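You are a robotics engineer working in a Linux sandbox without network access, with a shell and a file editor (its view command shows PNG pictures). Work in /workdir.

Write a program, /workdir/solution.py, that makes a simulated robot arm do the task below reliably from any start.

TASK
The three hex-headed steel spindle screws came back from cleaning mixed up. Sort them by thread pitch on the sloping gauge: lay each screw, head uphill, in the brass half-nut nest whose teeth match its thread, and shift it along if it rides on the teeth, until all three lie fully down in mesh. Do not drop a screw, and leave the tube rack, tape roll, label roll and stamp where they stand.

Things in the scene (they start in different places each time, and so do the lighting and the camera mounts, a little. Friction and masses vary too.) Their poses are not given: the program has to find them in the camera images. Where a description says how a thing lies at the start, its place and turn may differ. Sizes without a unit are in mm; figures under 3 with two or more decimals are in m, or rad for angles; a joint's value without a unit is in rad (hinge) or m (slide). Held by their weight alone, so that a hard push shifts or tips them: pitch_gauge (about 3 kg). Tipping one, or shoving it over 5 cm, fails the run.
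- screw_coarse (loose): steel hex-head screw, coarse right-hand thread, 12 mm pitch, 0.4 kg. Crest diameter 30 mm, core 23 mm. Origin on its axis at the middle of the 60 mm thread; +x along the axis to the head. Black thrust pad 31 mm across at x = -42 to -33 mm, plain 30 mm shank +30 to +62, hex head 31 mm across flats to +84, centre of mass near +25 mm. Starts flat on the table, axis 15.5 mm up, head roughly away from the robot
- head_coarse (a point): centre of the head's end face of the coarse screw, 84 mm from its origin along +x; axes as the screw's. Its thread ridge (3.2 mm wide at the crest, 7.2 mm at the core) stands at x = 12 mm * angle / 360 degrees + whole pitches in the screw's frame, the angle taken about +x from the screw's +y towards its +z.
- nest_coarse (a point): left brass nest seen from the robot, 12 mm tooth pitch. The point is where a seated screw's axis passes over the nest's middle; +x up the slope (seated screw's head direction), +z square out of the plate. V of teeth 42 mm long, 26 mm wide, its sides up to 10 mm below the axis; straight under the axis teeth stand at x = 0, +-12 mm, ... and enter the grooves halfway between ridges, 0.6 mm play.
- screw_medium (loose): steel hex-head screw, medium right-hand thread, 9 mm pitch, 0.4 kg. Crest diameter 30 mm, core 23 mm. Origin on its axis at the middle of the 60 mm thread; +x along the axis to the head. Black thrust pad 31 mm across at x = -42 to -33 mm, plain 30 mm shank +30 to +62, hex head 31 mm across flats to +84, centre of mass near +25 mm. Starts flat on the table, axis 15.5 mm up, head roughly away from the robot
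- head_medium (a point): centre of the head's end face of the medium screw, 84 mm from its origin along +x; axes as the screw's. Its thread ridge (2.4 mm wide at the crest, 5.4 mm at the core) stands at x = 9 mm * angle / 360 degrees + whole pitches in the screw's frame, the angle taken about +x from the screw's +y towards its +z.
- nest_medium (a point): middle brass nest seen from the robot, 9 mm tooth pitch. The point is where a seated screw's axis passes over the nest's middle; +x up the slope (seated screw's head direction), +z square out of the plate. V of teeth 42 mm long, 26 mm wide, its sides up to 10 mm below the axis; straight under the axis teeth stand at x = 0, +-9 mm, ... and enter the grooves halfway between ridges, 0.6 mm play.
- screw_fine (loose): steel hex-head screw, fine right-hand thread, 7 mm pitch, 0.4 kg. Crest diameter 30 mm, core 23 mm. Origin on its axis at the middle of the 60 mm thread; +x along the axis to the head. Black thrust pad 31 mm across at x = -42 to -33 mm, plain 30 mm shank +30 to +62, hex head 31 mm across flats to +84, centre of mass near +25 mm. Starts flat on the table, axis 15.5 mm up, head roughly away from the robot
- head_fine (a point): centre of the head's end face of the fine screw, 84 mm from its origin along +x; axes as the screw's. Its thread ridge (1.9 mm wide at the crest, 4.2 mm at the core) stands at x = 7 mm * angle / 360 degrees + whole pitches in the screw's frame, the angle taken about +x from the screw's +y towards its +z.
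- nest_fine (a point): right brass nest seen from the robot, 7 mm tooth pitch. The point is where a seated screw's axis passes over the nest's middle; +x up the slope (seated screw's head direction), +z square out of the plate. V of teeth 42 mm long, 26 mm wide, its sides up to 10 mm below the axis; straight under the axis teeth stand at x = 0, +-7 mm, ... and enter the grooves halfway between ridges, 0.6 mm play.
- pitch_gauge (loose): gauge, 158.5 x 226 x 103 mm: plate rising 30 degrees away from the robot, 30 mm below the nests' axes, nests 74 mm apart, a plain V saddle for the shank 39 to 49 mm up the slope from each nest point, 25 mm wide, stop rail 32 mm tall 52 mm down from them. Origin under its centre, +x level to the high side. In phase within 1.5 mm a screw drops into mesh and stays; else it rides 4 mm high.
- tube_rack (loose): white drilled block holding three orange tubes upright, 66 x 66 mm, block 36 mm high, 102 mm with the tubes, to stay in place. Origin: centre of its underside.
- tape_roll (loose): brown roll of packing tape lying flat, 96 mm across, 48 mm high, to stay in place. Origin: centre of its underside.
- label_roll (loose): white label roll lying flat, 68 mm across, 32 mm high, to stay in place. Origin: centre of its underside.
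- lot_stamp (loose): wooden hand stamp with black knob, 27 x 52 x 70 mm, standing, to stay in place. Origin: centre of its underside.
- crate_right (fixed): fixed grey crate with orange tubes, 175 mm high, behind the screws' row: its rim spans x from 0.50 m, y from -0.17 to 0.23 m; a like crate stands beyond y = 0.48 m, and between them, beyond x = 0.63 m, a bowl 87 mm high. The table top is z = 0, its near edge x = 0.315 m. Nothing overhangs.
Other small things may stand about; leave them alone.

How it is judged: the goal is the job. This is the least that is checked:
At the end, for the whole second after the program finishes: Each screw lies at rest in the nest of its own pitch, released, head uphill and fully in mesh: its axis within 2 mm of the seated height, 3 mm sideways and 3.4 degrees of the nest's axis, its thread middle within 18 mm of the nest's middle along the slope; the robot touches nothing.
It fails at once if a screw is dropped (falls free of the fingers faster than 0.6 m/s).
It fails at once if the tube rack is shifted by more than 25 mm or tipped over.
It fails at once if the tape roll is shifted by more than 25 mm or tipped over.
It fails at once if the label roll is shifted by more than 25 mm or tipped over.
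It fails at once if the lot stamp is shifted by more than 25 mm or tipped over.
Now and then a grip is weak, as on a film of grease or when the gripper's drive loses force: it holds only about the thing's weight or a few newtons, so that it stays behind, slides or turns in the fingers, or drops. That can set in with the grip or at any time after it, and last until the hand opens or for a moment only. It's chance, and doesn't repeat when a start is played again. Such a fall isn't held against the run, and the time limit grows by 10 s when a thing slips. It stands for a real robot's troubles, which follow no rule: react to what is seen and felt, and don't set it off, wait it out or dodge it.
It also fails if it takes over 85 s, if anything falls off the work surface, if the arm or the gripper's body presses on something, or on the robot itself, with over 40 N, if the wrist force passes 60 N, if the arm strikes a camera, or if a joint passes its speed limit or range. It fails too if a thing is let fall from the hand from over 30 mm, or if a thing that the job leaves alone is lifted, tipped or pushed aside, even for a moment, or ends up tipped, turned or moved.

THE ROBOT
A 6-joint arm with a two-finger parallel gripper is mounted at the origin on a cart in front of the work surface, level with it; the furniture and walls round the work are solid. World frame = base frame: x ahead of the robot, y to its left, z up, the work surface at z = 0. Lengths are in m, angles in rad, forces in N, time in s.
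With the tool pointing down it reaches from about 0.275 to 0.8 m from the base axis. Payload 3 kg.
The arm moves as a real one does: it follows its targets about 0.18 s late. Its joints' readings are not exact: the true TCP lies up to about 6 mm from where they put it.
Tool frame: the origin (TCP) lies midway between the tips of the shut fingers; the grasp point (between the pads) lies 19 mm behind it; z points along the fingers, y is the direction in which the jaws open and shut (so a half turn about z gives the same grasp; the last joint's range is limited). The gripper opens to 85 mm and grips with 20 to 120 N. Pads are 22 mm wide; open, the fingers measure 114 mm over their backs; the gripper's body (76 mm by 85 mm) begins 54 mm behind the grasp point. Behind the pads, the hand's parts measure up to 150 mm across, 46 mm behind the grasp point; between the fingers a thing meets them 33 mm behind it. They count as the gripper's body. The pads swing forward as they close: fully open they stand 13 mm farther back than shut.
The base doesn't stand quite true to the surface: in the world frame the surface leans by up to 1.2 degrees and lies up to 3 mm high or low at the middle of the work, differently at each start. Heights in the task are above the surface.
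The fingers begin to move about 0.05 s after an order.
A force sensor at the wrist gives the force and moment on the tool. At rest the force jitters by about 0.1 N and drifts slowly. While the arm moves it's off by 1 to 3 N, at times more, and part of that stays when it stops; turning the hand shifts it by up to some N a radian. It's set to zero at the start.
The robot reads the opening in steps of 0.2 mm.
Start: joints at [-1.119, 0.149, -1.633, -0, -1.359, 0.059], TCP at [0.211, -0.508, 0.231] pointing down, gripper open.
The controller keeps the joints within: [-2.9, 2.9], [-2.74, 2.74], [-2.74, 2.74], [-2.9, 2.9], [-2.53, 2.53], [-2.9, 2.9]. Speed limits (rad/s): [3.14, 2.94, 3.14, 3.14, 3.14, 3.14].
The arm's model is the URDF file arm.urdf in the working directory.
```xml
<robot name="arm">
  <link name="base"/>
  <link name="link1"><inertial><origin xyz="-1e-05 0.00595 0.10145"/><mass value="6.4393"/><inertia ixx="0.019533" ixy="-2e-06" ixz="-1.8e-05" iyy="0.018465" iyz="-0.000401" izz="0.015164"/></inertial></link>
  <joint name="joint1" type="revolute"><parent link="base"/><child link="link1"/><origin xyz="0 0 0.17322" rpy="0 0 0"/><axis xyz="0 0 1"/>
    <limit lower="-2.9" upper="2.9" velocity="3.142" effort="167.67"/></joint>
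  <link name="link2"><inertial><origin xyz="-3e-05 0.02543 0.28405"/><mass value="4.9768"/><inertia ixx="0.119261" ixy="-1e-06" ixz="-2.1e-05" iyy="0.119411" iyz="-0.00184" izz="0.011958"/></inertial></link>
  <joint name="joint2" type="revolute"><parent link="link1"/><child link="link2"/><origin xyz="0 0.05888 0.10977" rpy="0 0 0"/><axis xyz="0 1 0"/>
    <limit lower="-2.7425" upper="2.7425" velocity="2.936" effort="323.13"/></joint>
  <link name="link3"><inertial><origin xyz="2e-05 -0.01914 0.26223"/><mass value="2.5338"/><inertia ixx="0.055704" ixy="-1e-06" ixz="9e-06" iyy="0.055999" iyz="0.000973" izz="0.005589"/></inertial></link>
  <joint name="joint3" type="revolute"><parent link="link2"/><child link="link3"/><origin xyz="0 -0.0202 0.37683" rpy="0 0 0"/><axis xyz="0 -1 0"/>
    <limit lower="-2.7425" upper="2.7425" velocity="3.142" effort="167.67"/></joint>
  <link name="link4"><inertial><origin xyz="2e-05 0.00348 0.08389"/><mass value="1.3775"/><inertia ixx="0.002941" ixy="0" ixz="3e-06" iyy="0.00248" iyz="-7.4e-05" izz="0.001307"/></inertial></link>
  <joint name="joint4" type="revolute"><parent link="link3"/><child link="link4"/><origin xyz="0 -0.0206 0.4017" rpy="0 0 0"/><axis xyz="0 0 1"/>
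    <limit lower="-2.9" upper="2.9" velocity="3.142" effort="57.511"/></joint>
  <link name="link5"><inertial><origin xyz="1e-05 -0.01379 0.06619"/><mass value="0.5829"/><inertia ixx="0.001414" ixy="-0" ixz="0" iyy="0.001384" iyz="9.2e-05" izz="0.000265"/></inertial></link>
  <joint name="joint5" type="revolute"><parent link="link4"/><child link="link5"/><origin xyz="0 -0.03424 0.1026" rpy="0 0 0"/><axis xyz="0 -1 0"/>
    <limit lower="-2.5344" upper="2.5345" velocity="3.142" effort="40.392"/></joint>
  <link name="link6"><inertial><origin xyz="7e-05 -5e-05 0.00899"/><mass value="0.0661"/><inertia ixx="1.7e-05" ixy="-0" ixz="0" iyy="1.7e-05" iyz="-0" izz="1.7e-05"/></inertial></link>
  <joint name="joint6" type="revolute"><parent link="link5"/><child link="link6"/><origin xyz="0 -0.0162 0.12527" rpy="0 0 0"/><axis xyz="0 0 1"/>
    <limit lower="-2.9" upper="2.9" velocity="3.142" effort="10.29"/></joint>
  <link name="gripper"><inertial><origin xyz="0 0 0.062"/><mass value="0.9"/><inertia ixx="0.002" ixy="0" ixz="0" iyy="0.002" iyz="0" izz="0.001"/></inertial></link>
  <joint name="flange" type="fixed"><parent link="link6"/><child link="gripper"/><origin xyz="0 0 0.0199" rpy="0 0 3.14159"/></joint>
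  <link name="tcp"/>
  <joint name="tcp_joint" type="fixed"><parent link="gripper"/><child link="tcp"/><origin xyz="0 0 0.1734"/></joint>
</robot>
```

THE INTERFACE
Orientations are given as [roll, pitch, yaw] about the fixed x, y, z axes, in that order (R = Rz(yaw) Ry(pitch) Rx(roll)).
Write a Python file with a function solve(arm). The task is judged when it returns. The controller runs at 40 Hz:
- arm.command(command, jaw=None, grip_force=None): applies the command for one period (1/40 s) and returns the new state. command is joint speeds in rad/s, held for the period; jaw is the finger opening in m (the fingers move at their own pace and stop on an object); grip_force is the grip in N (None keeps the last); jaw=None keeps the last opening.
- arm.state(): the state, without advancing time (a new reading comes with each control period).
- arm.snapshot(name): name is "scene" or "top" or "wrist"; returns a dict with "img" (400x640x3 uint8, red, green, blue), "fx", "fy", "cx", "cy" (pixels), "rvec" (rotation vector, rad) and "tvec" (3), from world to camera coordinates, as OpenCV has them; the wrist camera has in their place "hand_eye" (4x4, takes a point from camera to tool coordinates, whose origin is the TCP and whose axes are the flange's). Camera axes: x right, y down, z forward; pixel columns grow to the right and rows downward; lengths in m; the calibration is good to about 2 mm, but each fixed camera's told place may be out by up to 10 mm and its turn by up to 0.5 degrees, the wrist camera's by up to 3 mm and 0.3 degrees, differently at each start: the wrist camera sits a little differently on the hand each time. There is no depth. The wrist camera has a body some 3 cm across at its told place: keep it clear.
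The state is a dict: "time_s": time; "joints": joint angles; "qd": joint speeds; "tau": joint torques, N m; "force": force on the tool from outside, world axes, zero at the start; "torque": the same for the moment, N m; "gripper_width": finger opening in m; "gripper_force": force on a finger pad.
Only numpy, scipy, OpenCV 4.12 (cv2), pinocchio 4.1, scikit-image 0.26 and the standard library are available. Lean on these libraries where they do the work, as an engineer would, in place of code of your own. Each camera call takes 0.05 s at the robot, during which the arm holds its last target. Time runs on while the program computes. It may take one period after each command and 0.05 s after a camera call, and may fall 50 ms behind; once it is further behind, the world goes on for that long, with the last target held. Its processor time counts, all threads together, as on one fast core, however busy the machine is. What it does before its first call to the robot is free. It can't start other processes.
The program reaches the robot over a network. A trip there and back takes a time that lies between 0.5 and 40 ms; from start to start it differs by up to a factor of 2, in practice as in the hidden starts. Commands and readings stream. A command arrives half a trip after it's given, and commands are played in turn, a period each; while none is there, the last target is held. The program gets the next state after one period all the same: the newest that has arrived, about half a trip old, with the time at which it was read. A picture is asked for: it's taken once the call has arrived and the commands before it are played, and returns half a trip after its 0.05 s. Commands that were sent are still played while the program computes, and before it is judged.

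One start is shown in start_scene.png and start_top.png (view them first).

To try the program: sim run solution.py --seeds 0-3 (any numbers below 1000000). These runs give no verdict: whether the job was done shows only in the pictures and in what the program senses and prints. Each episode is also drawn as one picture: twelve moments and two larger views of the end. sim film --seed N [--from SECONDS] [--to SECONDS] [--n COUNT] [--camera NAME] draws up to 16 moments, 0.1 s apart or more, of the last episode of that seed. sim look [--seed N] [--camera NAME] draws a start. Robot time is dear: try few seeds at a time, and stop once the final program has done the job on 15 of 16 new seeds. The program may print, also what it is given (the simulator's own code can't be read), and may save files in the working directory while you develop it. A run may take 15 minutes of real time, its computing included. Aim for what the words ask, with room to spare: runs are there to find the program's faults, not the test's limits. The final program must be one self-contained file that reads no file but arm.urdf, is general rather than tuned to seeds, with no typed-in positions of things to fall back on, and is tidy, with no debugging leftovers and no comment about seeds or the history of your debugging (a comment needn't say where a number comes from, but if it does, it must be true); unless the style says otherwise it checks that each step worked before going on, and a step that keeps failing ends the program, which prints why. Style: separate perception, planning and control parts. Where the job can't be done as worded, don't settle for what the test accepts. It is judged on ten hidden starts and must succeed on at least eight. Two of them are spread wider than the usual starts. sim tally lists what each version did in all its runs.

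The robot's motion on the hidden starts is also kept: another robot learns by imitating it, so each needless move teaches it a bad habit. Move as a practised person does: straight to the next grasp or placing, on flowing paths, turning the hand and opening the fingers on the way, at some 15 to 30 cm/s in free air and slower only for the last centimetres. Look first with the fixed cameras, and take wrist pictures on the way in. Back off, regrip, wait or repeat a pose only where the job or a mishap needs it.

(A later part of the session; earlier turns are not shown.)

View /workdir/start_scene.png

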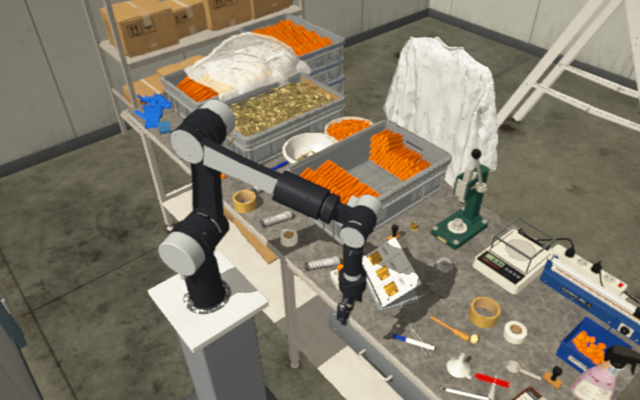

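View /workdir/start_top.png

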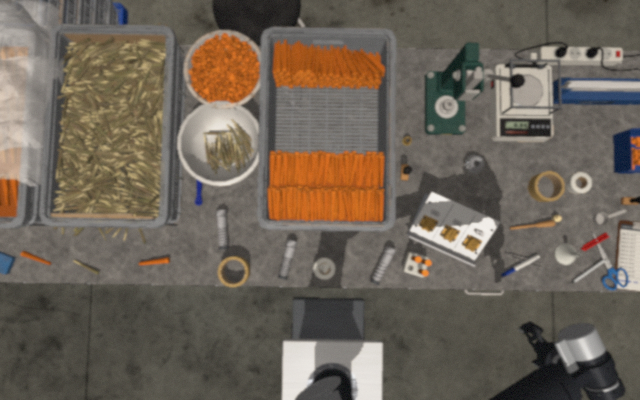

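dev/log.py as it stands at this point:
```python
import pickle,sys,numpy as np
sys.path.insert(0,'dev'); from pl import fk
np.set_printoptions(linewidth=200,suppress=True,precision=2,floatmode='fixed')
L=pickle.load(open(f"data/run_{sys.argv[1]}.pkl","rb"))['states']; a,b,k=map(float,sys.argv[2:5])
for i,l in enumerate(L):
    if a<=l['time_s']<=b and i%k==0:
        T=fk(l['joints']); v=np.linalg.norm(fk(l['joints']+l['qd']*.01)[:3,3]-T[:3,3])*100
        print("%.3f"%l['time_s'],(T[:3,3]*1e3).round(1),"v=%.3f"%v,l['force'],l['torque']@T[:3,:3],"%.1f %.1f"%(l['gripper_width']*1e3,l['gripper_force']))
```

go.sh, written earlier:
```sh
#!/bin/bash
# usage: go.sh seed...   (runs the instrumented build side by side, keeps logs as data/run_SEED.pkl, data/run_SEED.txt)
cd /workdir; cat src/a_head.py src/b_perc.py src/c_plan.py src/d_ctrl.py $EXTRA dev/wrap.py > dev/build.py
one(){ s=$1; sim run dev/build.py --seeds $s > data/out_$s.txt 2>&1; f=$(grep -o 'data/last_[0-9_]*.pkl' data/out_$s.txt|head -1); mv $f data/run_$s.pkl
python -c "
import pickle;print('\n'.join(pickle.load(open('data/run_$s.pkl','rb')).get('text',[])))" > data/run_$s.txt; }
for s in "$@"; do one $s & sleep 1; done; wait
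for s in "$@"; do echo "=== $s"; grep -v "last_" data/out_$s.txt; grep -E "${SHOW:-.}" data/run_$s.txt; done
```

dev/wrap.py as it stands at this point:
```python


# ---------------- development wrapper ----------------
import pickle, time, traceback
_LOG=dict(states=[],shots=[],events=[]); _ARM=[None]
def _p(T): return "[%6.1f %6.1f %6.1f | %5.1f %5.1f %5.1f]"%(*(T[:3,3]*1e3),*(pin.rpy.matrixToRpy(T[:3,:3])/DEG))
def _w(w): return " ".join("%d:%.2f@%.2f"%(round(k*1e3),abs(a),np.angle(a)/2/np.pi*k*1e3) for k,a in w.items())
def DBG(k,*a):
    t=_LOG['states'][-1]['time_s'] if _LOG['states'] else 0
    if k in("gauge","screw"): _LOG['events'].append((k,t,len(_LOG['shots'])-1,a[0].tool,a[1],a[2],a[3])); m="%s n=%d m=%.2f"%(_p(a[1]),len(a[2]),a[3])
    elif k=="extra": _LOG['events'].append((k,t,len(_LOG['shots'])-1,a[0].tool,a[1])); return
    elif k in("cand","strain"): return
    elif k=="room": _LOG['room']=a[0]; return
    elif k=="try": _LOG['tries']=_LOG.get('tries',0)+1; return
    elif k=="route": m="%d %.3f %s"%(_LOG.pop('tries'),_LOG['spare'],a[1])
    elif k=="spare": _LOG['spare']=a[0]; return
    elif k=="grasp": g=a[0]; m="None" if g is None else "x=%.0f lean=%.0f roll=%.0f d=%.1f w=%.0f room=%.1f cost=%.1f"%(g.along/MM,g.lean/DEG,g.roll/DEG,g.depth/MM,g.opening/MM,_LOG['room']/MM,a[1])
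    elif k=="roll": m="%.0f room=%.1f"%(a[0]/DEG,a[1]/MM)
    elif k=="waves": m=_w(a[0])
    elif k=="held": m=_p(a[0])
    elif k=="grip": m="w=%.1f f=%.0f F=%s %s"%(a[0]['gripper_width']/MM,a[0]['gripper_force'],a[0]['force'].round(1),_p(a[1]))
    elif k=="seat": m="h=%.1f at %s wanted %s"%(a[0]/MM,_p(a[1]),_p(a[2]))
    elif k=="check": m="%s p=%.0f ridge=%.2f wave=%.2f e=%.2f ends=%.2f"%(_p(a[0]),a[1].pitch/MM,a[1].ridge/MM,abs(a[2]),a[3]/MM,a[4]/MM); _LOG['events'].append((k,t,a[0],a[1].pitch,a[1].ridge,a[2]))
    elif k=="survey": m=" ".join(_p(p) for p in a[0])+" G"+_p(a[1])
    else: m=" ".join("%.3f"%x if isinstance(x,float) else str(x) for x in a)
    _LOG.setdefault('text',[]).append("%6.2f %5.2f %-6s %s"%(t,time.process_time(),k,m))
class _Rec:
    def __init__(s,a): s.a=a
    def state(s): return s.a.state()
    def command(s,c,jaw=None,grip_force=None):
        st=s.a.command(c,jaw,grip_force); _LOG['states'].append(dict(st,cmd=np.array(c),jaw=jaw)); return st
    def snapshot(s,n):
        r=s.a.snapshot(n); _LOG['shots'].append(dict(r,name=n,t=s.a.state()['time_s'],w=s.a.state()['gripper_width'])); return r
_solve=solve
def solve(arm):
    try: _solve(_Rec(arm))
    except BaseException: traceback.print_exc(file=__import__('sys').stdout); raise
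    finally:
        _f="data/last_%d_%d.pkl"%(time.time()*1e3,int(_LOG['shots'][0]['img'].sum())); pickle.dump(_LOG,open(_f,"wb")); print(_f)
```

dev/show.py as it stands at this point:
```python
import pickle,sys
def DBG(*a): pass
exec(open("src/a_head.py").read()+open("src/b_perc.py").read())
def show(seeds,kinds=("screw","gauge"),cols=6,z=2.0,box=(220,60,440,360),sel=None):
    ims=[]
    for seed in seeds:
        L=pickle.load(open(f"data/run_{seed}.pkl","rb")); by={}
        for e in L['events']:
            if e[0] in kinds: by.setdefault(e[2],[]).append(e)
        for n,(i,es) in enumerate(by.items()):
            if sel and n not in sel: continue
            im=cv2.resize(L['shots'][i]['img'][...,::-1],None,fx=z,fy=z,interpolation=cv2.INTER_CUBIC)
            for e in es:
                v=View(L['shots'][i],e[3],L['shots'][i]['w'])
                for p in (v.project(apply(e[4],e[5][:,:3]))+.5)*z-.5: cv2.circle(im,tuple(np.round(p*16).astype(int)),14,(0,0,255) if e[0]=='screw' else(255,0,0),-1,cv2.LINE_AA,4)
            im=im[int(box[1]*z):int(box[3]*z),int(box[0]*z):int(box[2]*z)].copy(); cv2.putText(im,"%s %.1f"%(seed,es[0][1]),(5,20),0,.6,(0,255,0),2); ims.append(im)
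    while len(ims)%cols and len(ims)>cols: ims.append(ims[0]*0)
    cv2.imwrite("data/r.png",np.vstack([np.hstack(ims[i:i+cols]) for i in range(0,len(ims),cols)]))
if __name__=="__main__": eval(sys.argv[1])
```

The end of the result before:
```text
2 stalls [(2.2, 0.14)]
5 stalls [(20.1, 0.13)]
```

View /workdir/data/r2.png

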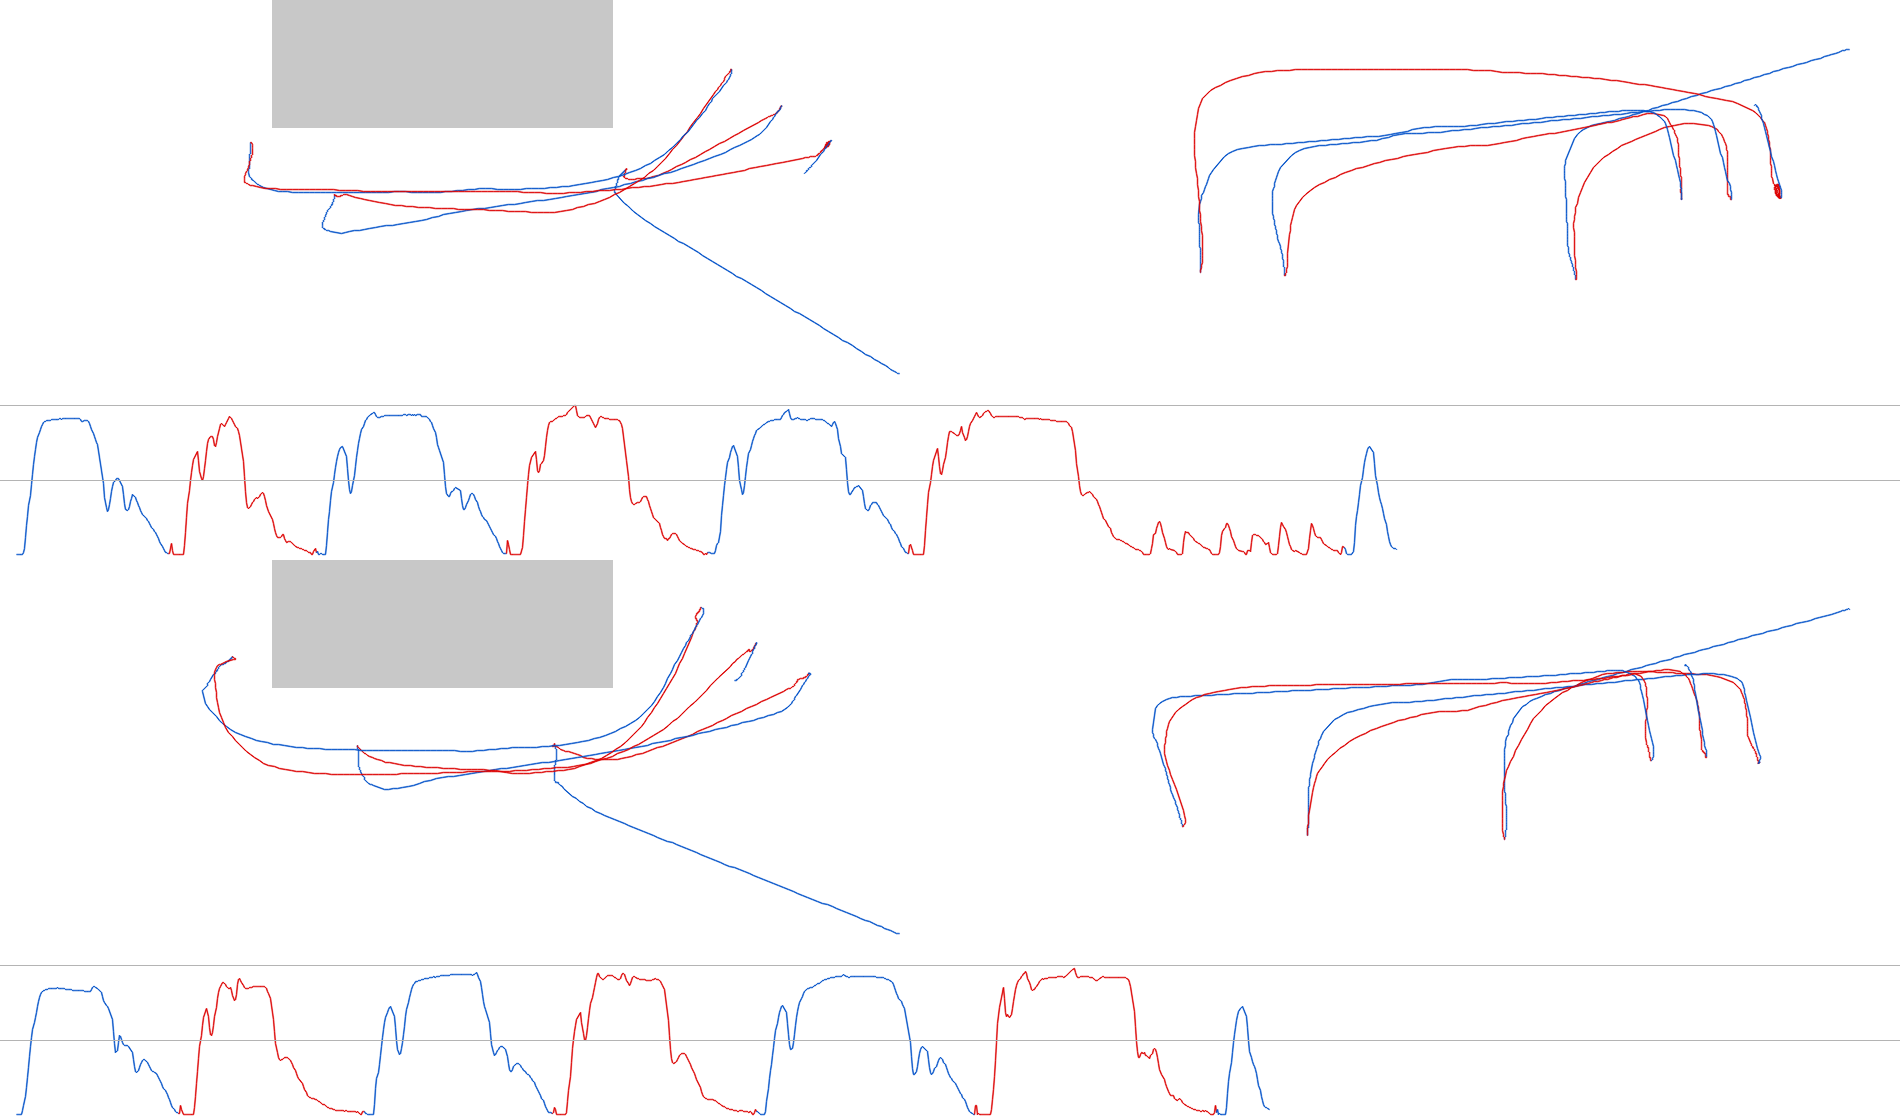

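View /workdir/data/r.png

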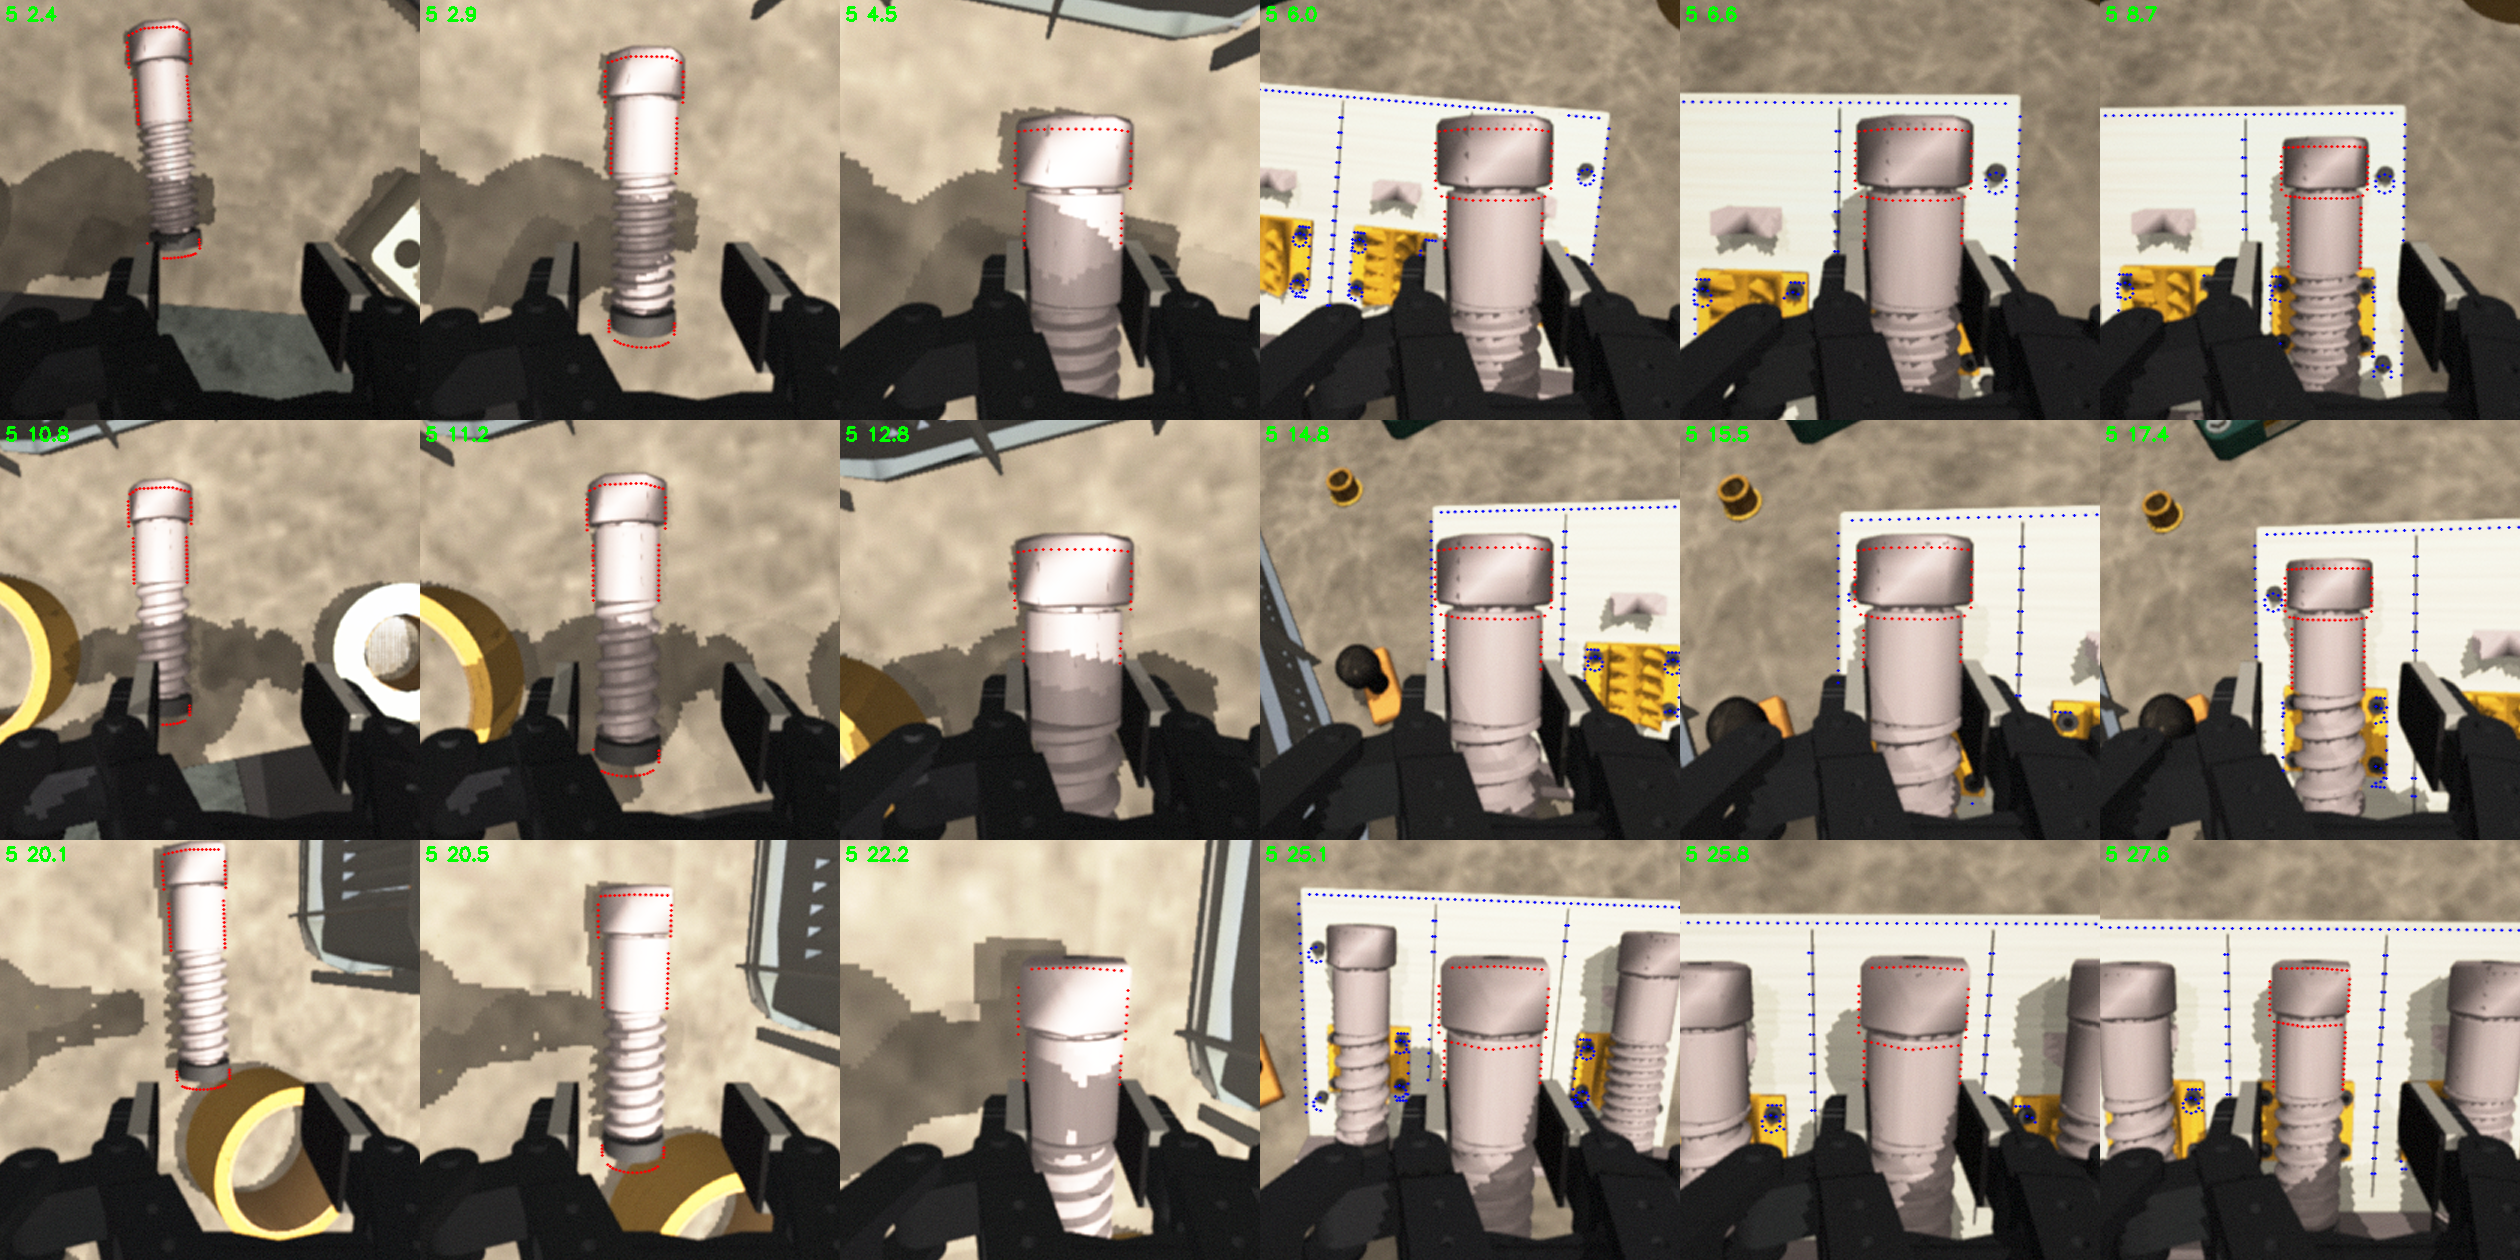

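```bash
cd /workdir; python - <<'E'
exec(open('dev/ed.py').read())
s=open('dev/wrap.py').read()
s=sub(s,"a[0].tool,a[1],a[2],a[3]))","a[0].tool,a[1],a[2],a[3],a[0].pose))")
s=sub(s,"        st=s.a.command(c,jaw,grip_force);","        if 'HOOK' in globals(): jaw=HOOK(jaw,_LOG['states'][-1] if _LOG['states'] else None)\n        st=s.a.command(c,jaw,grip_force);")
open('dev/wrap.py','w').write(s)
s=open('dev/show.py').read()
s=sub(s,"v=View(L['shots'][i],e[3],L['shots'][i]['w'])","v=View(L['shots'][i],e[3],L['shots'][i]['w']); v.pose=e[7]; v.from_world=inverse(e[7])")
open('dev/show.py','w').write(s)
E
cat > dev/injA.py <<'E'

# faults: 1st screw wrong phase; 2nd loose fingers in mid carry; 3rd loose fingers at lift
_n=dict(read=0,grips=0,t=None,jaw=None,done=set())
_read=Job.read_thread
def _rt(self,screw,far,near):
    _read(self,screw,far,near); _n['read']+=1
    if _n['read']==1: screw.ridge+=screw.pitch/3
Job.read_thread=_rt
_grip=Robot.grip
def _g(self):
    _grip(self); _n['grips']+=1; _n['t']=self.state['time_s']; _n['jaw']=None
Robot.grip=_g
_sort=Job.sort
def _s(self,screw): _n['k']=_n.get('k',0)+1; _n['grips']=0; _n['t']=None; _sort(self,screw)
Job.sort=_s
def HOOK(jaw,st):
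    if jaw!=0 or _n['t'] is None or _n['grips']!=1 or _n['k']==1: return jaw
    a,b={2:(0.9,1.9),3:(0,0.75)}[_n['k']]; dt=st['time_s']-_n['t']
    if not a<=dt<=b: return jaw
    if _n['jaw'] is None: _n['jaw']=0.0285
    _n['jaw']+=np.clip((st['gripper_force']-5)*6e-6,-1e-4,1e-4)
    return _n['jaw']
E
cat > dev/injB.py <<'E'

# faults: 1st screw laid between the nests and lost; 2nd laid crosswise on the table and lost
_n=dict(k=0,f=0)
_sort=Job.sort
def _s(self,screw): _n['k']+=1; _n['f']=1; _sort(self,screw)
Job.sort=_s
_seated=Workspace.seated
def _se(self,screw,roll):
    p=_seated(self,screw,roll)
    if _n['k']==1 and _n['f']: p=moved(p,self.gauge[:3,:3]@(-.002,-.034 if NEST_Y[screw.pitch]>=0 else .034,-.006))
    return p
Workspace.seated=_se
_ins=Job.inspect
def _i(self,screw):
    if _n['k']==1 and _n['f']:
        _n['f']=0; screw.lost=True; raise Failure("INJECTED loss on the gauge")
    _ins(self,screw)
Job.inspect=_i
_carry=Job.carry
def _c(self,screw,roll):
    if _n['k']==2 and _n['f']:
        _n['f']=0; fs=self.space.free_spot
        self.space.free_spot=lambda s,n: offset(.42,-.15,self.space.table+AXIS_HEIGHT,yaw=100*DEG)
        self.lay_aside(screw); self.space.free_spot=fs; screw.lost=True; raise Failure("INJECTED loss on the table")
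    _carry(self,screw,roll)
Job.carry=_c
E
export SHOW="survey|grip|seat|check|held|spot|found|lower"; EXTRA=dev/injA.py dev/go.sh 12; EXTRA=dev/injB.py dev/go.sh 34
```

```text
=== 12
seed 12: ran (30.28 s, 0.19 s of it while the program computed)
  peaks (forces smoothed over 0.04 s; joint_speed as a share of its limit): {'wrist_N': 11.81, 'joint_speed': 0.29}
  printed:
    7.7 s: the screw was not in mesh when the hand let go.
    11.4 s: the screw was not in mesh when the hand let go.
    17.0 s: the screw was not in mesh when the hand let go.
    22.9 s: the screw was not in mesh when the hand let go.
    28.8 s: the screw was not in mesh when the hand let go.
    Stopped: 5 tries with one screw failed, the last because the screw was not in mesh when the hand let go.
seed 12 drawn, picture: /workdir/pics/film_21_12.png
1 run
  0.00  1.96 survey [ 537.1  345.6   15.5 |  -0.0   0.0 -16.8] [ 381.0  -84.1   15.5 |   0.0  -0.0 -16.8] [ 488.8  265.6   15.5 |  -0.0  -0.0   1.6] G[ 500.6 -313.4   70.0 |   0.0 -30.0 -35.4]
  3.97  2.52 grip   w=27.7 f=59 F=[-0.3 -0.3 -1.6] [ -34.2    0.5  -11.3 | 180.0  -8.0   0.0]
  4.39  2.67 held   [ -34.5    0.3  -11.5 | 179.9  -8.0   0.1]
  5.58  2.77 held   [ -34.9    0.4  -11.7 | 179.9  -7.9   0.0]
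  6.20  2.99 held   [ -35.0    0.3  -11.9 | 179.8  -7.8  -0.0]
  6.97  3.06 lower  3.060 0.451 13.750
  6.97  3.06 seat   h=3.1 at [   2.8   -0.4    2.3 |  -4.2  -0.0   0.1] wanted [   3.6   -0.0    0.0 |  -4.2   0.0   0.0]
  7.67  3.24 check  [  -3.0    0.3    0.8 |  -4.2   0.0  -0.2] p=9 ridge=3.00 wave=0.22 e=-1.77 ends=2.33
  9.96  3.62 grip   w=27.5 f=59 F=[-6.4  3.8  5.7] [ -34.4    0.2   -8.1 | 175.9  -3.0  -0.0]
 10.51  3.73 held   [ -39.0   -1.9   -3.6 | -173.8  -7.0   1.0]
 11.35  3.84 check  [  -3.4    0.9    1.6 |   5.8   0.1  -0.9] p=9 ridge=3.00 wave=0.40 e=-1.26 ends=1.70
 13.62  4.08 grip   w=27.5 f=59 F=[-6.7  3.4  5.8] [ -34.6    0.2   -8.3 | -175.1  -3.0   0.0]
 14.29  4.16 held   [ -36.0   -0.2   -8.8 | -175.3  -3.0   0.1]
 14.93  4.21 lower  7.657 0.616 15.116
 14.93  4.21 seat   h=7.7 at [   4.1    0.9    6.1 |   4.8  -0.0   0.1] wanted [   3.9   -0.0    0.0 |   4.7   0.0   0.0]
 15.51  4.27 held   [ -36.0   -0.4   -8.8 | -175.3  -3.1   0.2]
 16.27  4.33 lower  3.483 -0.382 12.355
 16.27  4.33 seat   h=3.5 at [  -0.7    0.7    3.0 |   4.7   0.2   0.0] wanted [   3.9    0.0   -0.0 |   4.7   0.0   0.0]
 16.98  4.42 check  [  -3.5    1.2    1.2 |   4.1   0.0  -1.1] p=9 ridge=3.00 wave=0.42 e=-1.33 ends=1.69
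 19.26  4.69 grip   w=27.7 f=59 F=[-6.8  4.3  6.5] [ -34.6    0.1   -8.2 | -177.1  -3.0   0.0]
 19.93  4.78 held   [ -34.4   -0.2   -8.3 | -177.2  -3.0   0.1]
 20.68  4.84 lower  5.043 0.464 12.041
 20.68  4.84 seat   h=5.0 at [   3.9    0.9    4.1 |   2.9  -0.0   0.1] wanted [   3.8   -0.0    0.0 |   2.8   0.0   0.0]
 21.27  4.93 held   [ -34.5   -0.3   -8.3 | -177.3  -3.0   0.3]
 22.18  5.02 lower  1.629 -0.622 4.350
 22.18  5.02 seat   h=1.6 at [  -0.2    1.0    1.2 |   2.8   0.2   0.0] wanted [   3.8   -0.0   -0.0 |   2.7   0.0   0.0]
 22.88  5.14 check  [  -3.4    1.1    0.9 |   2.2   0.0  -1.0] p=9 ridge=3.00 wave=0.41 e=-1.30 ends=1.84
 25.18  5.48 grip   w=27.5 f=60 F=[-6.2  2.6  4.8] [ -34.7    0.1   -8.1 | -177.8  -3.0   0.0]
 25.86  5.56 held   [ -34.7   -0.3   -8.1 | -177.9  -3.0   0.1]
 26.60  5.62 lower  5.741 0.409 11.993
 26.60  5.62 seat   h=5.7 at [   3.9    0.4    4.6 |   2.1  -0.0  -0.0] wanted [   3.8    0.0   -0.0 |   2.1   0.0   0.0]
 27.18  5.69 held   [ -34.7   -0.4   -8.2 | -178.0  -3.0   0.2]
 28.03  5.77 lower  2.135 -0.569 4.238
 28.03  5.77 seat   h=2.1 at [  -0.5    0.3    1.6 |   2.0   0.3  -0.0] wanted [   3.8   -0.0    0.0 |   2.0   0.0   0.0]
 28.73  5.88 check  [  -3.2    0.8    0.8 |   1.4   0.0  -0.7] p=9 ridge=3.00 wave=0.39 e=-1.21 ends=1.99
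=== 34
seed 34: ran (18.55 s, 0.32 s of it while the program computed)
  peaks (forces smoothed over 0.04 s; joint_speed as a share of its limit): {'wrist_N': 30.84, 'joint_speed': 0.3}
  printed:
    7.5 s: INJECTED loss on the gauge.
    10.6 s: the hand met something on its way.
    12.8 s: the hand met something on its way.
    15.0 s: the hand met something on its way.
    17.2 s: the hand met something on its way.
    Stopped: 5 tries with one screw failed, the last because the hand met something on its way.
seed 34 drawn, picture: /workdir/pics/film_22_34.png
1 run
  0.00  2.49 survey [ 438.3  418.5   15.5 |  -0.0  -0.0  12.8] [ 373.1 -164.2   15.5 |   0.0   0.0  28.7] [ 475.0  251.4   15.5 |  -0.0   0.0  10.2] G[ 483.4 -325.3   70.0 |   0.0 -30.0 -21.5]
  3.95  3.08 grip   w=27.7 f=59 F=[ 0.7  0.5 -1.2] [ -34.0    0.3  -11.2 | 180.0  -8.0   0.0]
  4.38  3.36 held   [ -34.5    0.0  -11.5 | 180.0  -7.9   0.0]
  5.64  3.48 held   [ -34.5    0.3  -11.5 | 180.0  -7.9  -0.1]
  6.28  3.63 held   [ -34.5    0.1  -11.5 | 179.9  -7.9  -0.0]
  7.33  3.74 lower  1.107 -0.090 7.625
  7.33  3.75 seat   h=1.1 at [  -3.0   32.0   -5.5 |  -0.2  -0.1  -0.1] wanted [  -3.8   34.0   -6.0 |  -0.1  -0.0   0.0]
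  8.70  4.25 found  [ 0.46702455 -0.35483603  0.0563525 ] -19.917 True
```

```bash
cd /workdir; grep -E "screw|gauge" data/run_12.txt | sed -n 10,26p; python dev/log.py 12 9.5 10.9 2; python dev/show.py "show([12,34],z=1.5,box=(200,70,480,350),cols=6,sel=range(5,11))"
```

View /workdir/data/r.png

```text
  8.36  3.43 screw  [ 492.7 -307.7   79.7 |  -4.0 -30.3 -35.4] n=93 m=0.91
  8.72  3.55 screw  [ 493.3 -308.3   80.1 |  -3.9 -30.2 -35.5] n=93 m=0.98
 10.51  3.70 screw  [ 491.1 -303.2   94.1 |  -4.0 -30.3 -35.2] n=56 m=0.50
 10.51  3.73 screw  [ 491.9 -306.0   89.2 |   6.9 -26.5 -36.4] n=58 m=0.83
 10.51  3.74 gauge  [ 497.1 -311.5   79.9 |   0.2 -30.3 -35.2] n=222 m=0.91
 11.35  3.81 gauge  [ 497.1 -311.1   79.7 |   0.2 -30.2 -35.2] n=246 m=0.94
 11.35  3.83 screw  [ 494.6 -308.1   79.4 |   6.5 -30.1 -36.3] n=72 m=0.92
 11.98  3.94 screw  [ 493.1 -307.6   78.9 |   5.9 -30.1 -35.8] n=93 m=0.92
 12.38  4.03 screw  [ 494.2 -308.4   79.5 |   5.3 -30.1 -35.8] n=93 m=0.94
 14.29  4.16 screw  [ 491.1 -307.6   94.0 |   5.0 -30.1 -35.4] n=52 m=0.85
 14.29  4.16 gauge  [ 497.5 -311.5   79.7 |   0.2 -30.3 -35.2] n=209 m=0.91
 15.51  4.27 screw  [ 493.4 -308.8   95.4 |   4.9 -30.5 -35.3] n=53 m=0.85
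 15.51  4.28 gauge  [ 497.7 -311.5   79.7 |   0.3 -30.4 -35.3] n=192 m=0.93
 16.98  4.38 gauge  [ 499.0 -311.7   79.7 |   0.2 -30.3 -35.2] n=221 m=0.94
 16.98  4.41 screw  [ 496.8 -308.6   79.0 |   5.0 -30.2 -36.4] n=70 m=0.93
 17.63  4.55 screw  [ 495.0 -308.4   78.5 |   4.1 -30.2 -35.5] n=93 m=0.94
 18.02  4.63 screw  [ 495.7 -309.2   79.2 |   3.3 -30.2 -35.4] n=93 m=0.97
9.508 [ 516.70 -323.80   96.40] v=0.053 [-0.09 -0.58  0.03] [ 0.01 -0.37  0.00] 46.0 0.0
9.558 [ 518.10 -325.20   94.80] v=0.045 [ 0.22 -0.19  0.21] [ 0.01 -0.36 -0.00] 46.0 0.0
9.608 [ 519.30 -326.30   93.60] v=0.036 [ 0.14 -0.03  0.16] [ 0.00 -0.35 -0.01] 46.0 0.0
9.658 [ 520.20 -327.10   92.60] v=0.026 [ 0.16 -0.35  0.11] [-0.00 -0.36  0.01] 46.0 0.0
9.708 [ 520.80 -327.70   92.00] v=0.016 [-0.27 -0.30  0.04] [ 0.02 -0.37  0.01] 46.0 0.0
9.758 [ 521.10 -328.00   91.60] v=0.008 [-0.27 -0.48  0.14] [ 0.03 -0.36  0.01] 44.6 0.0
9.808 [ 521.30 -328.20   91.60] v=0.005 [-0.25 -0.23  0.00] [ 0.03 -0.36 -0.00] 37.6 0.0
9.858 [ 521.50 -328.30   91.60] v=0.008 [-1.48 -1.71  1.29] [-0.52 -0.34  0.02] 30.1 1.8
9.908 [ 521.60 -328.70   91.90] v=0.003 [-5.33  3.23  6.41] [ 0.10 -0.70  0.05] 27.5 59.3
9.958 [ 521.60 -328.70   91.90] v=0.000 [-6.43  3.78  5.71] [ 0.00 -0.92  0.05] 27.5 59.3
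10.008 [ 521.60 -328.70   91.90] v=0.000 [-6.52  3.90  5.82] [ 0.00 -0.92  0.04] 27.5 59.3
10.058 [ 521.60 -328.70   91.90] v=0.003 [-2.71  0.85  3.10] [-0.03 -0.53  0.06] 27.5 59.2
10.108 [ 521.60 -328.70   91.90] v=0.001 [-2.29  0.50  2.35] [-0.06 -0.45  0.04] 27.5 59.1
10.158 [ 521.60 -328.70   91.90] v=0.003 [ 0.17 -0.78 -0.82] [-0.06 -0.42 -0.01] 29.1 16.1
10.208 [ 521.80 -328.80   92.80] v=0.036 [-0.40 -1.05 -1.04] [-0.19 -0.42 -0.02] 29.5 7.8
10.258 [ 521.60 -329.00   95.10] v=0.059 [ 1.53  1.54 -1.04] [ 0.38 -0.40 -0.01] 29.5 7.6
10.308 [ 521.00 -328.90   98.20] v=0.065 [1.83 1.50 0.19] [ 0.48 -0.40  0.03] 29.5 4.3
10.358 [ 520.20 -328.50  101.30] v=0.061 [0.64 2.06 1.15] [ 0.52 -0.35  0.01] 28.7 1.9
10.408 [ 519.60 -328.10  103.90] v=0.049 [0.51 3.91 2.97] [ 0.75 -0.33 -0.00] 26.5 3.7
10.458 [ 519.20 -327.70  106.00] v=0.036 [0.15 6.95 6.34] [ 1.19 -0.32  0.00] 23.5 6.4
10.508 [ 519.00 -327.50  107.40] v=0.022 [-1.11  7.47  8.52] [ 1.25 -0.31  0.01] 21.1 7.3
10.625 [ 519.20 -327.60  109.00] v=0.008 [-1.78  7.50  8.90] [ 1.10 -0.35 -0.00] 18.5 7.2
10.675 [ 519.20 -327.70  109.20] v=0.010 [-0.50  2.33  4.04] [ 0.38 -0.30  0.01] 19.7 2.1
10.725 [ 518.90 -327.60  109.00] v=0.009 [-0.35 -0.92  0.46] [ 0.01 -0.34  0.01] 26.5 0.0
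10.775 [ 518.60 -327.60  108.80] v=0.005 [-0.47 -0.62  0.43] [ 0.03 -0.36  0.01] 34.0 0.0
10.825 [ 518.50 -327.50  108.70] v=0.004 [-0.29 -0.61  0.54] [ 0.03 -0.37  0.01] 41.4 0.0
10.875 [ 518.50 -327.40  108.60] v=0.004 [-0.36 -0.79  0.15] [ 0.04 -0.38  0.02] 44.0 0.0
```

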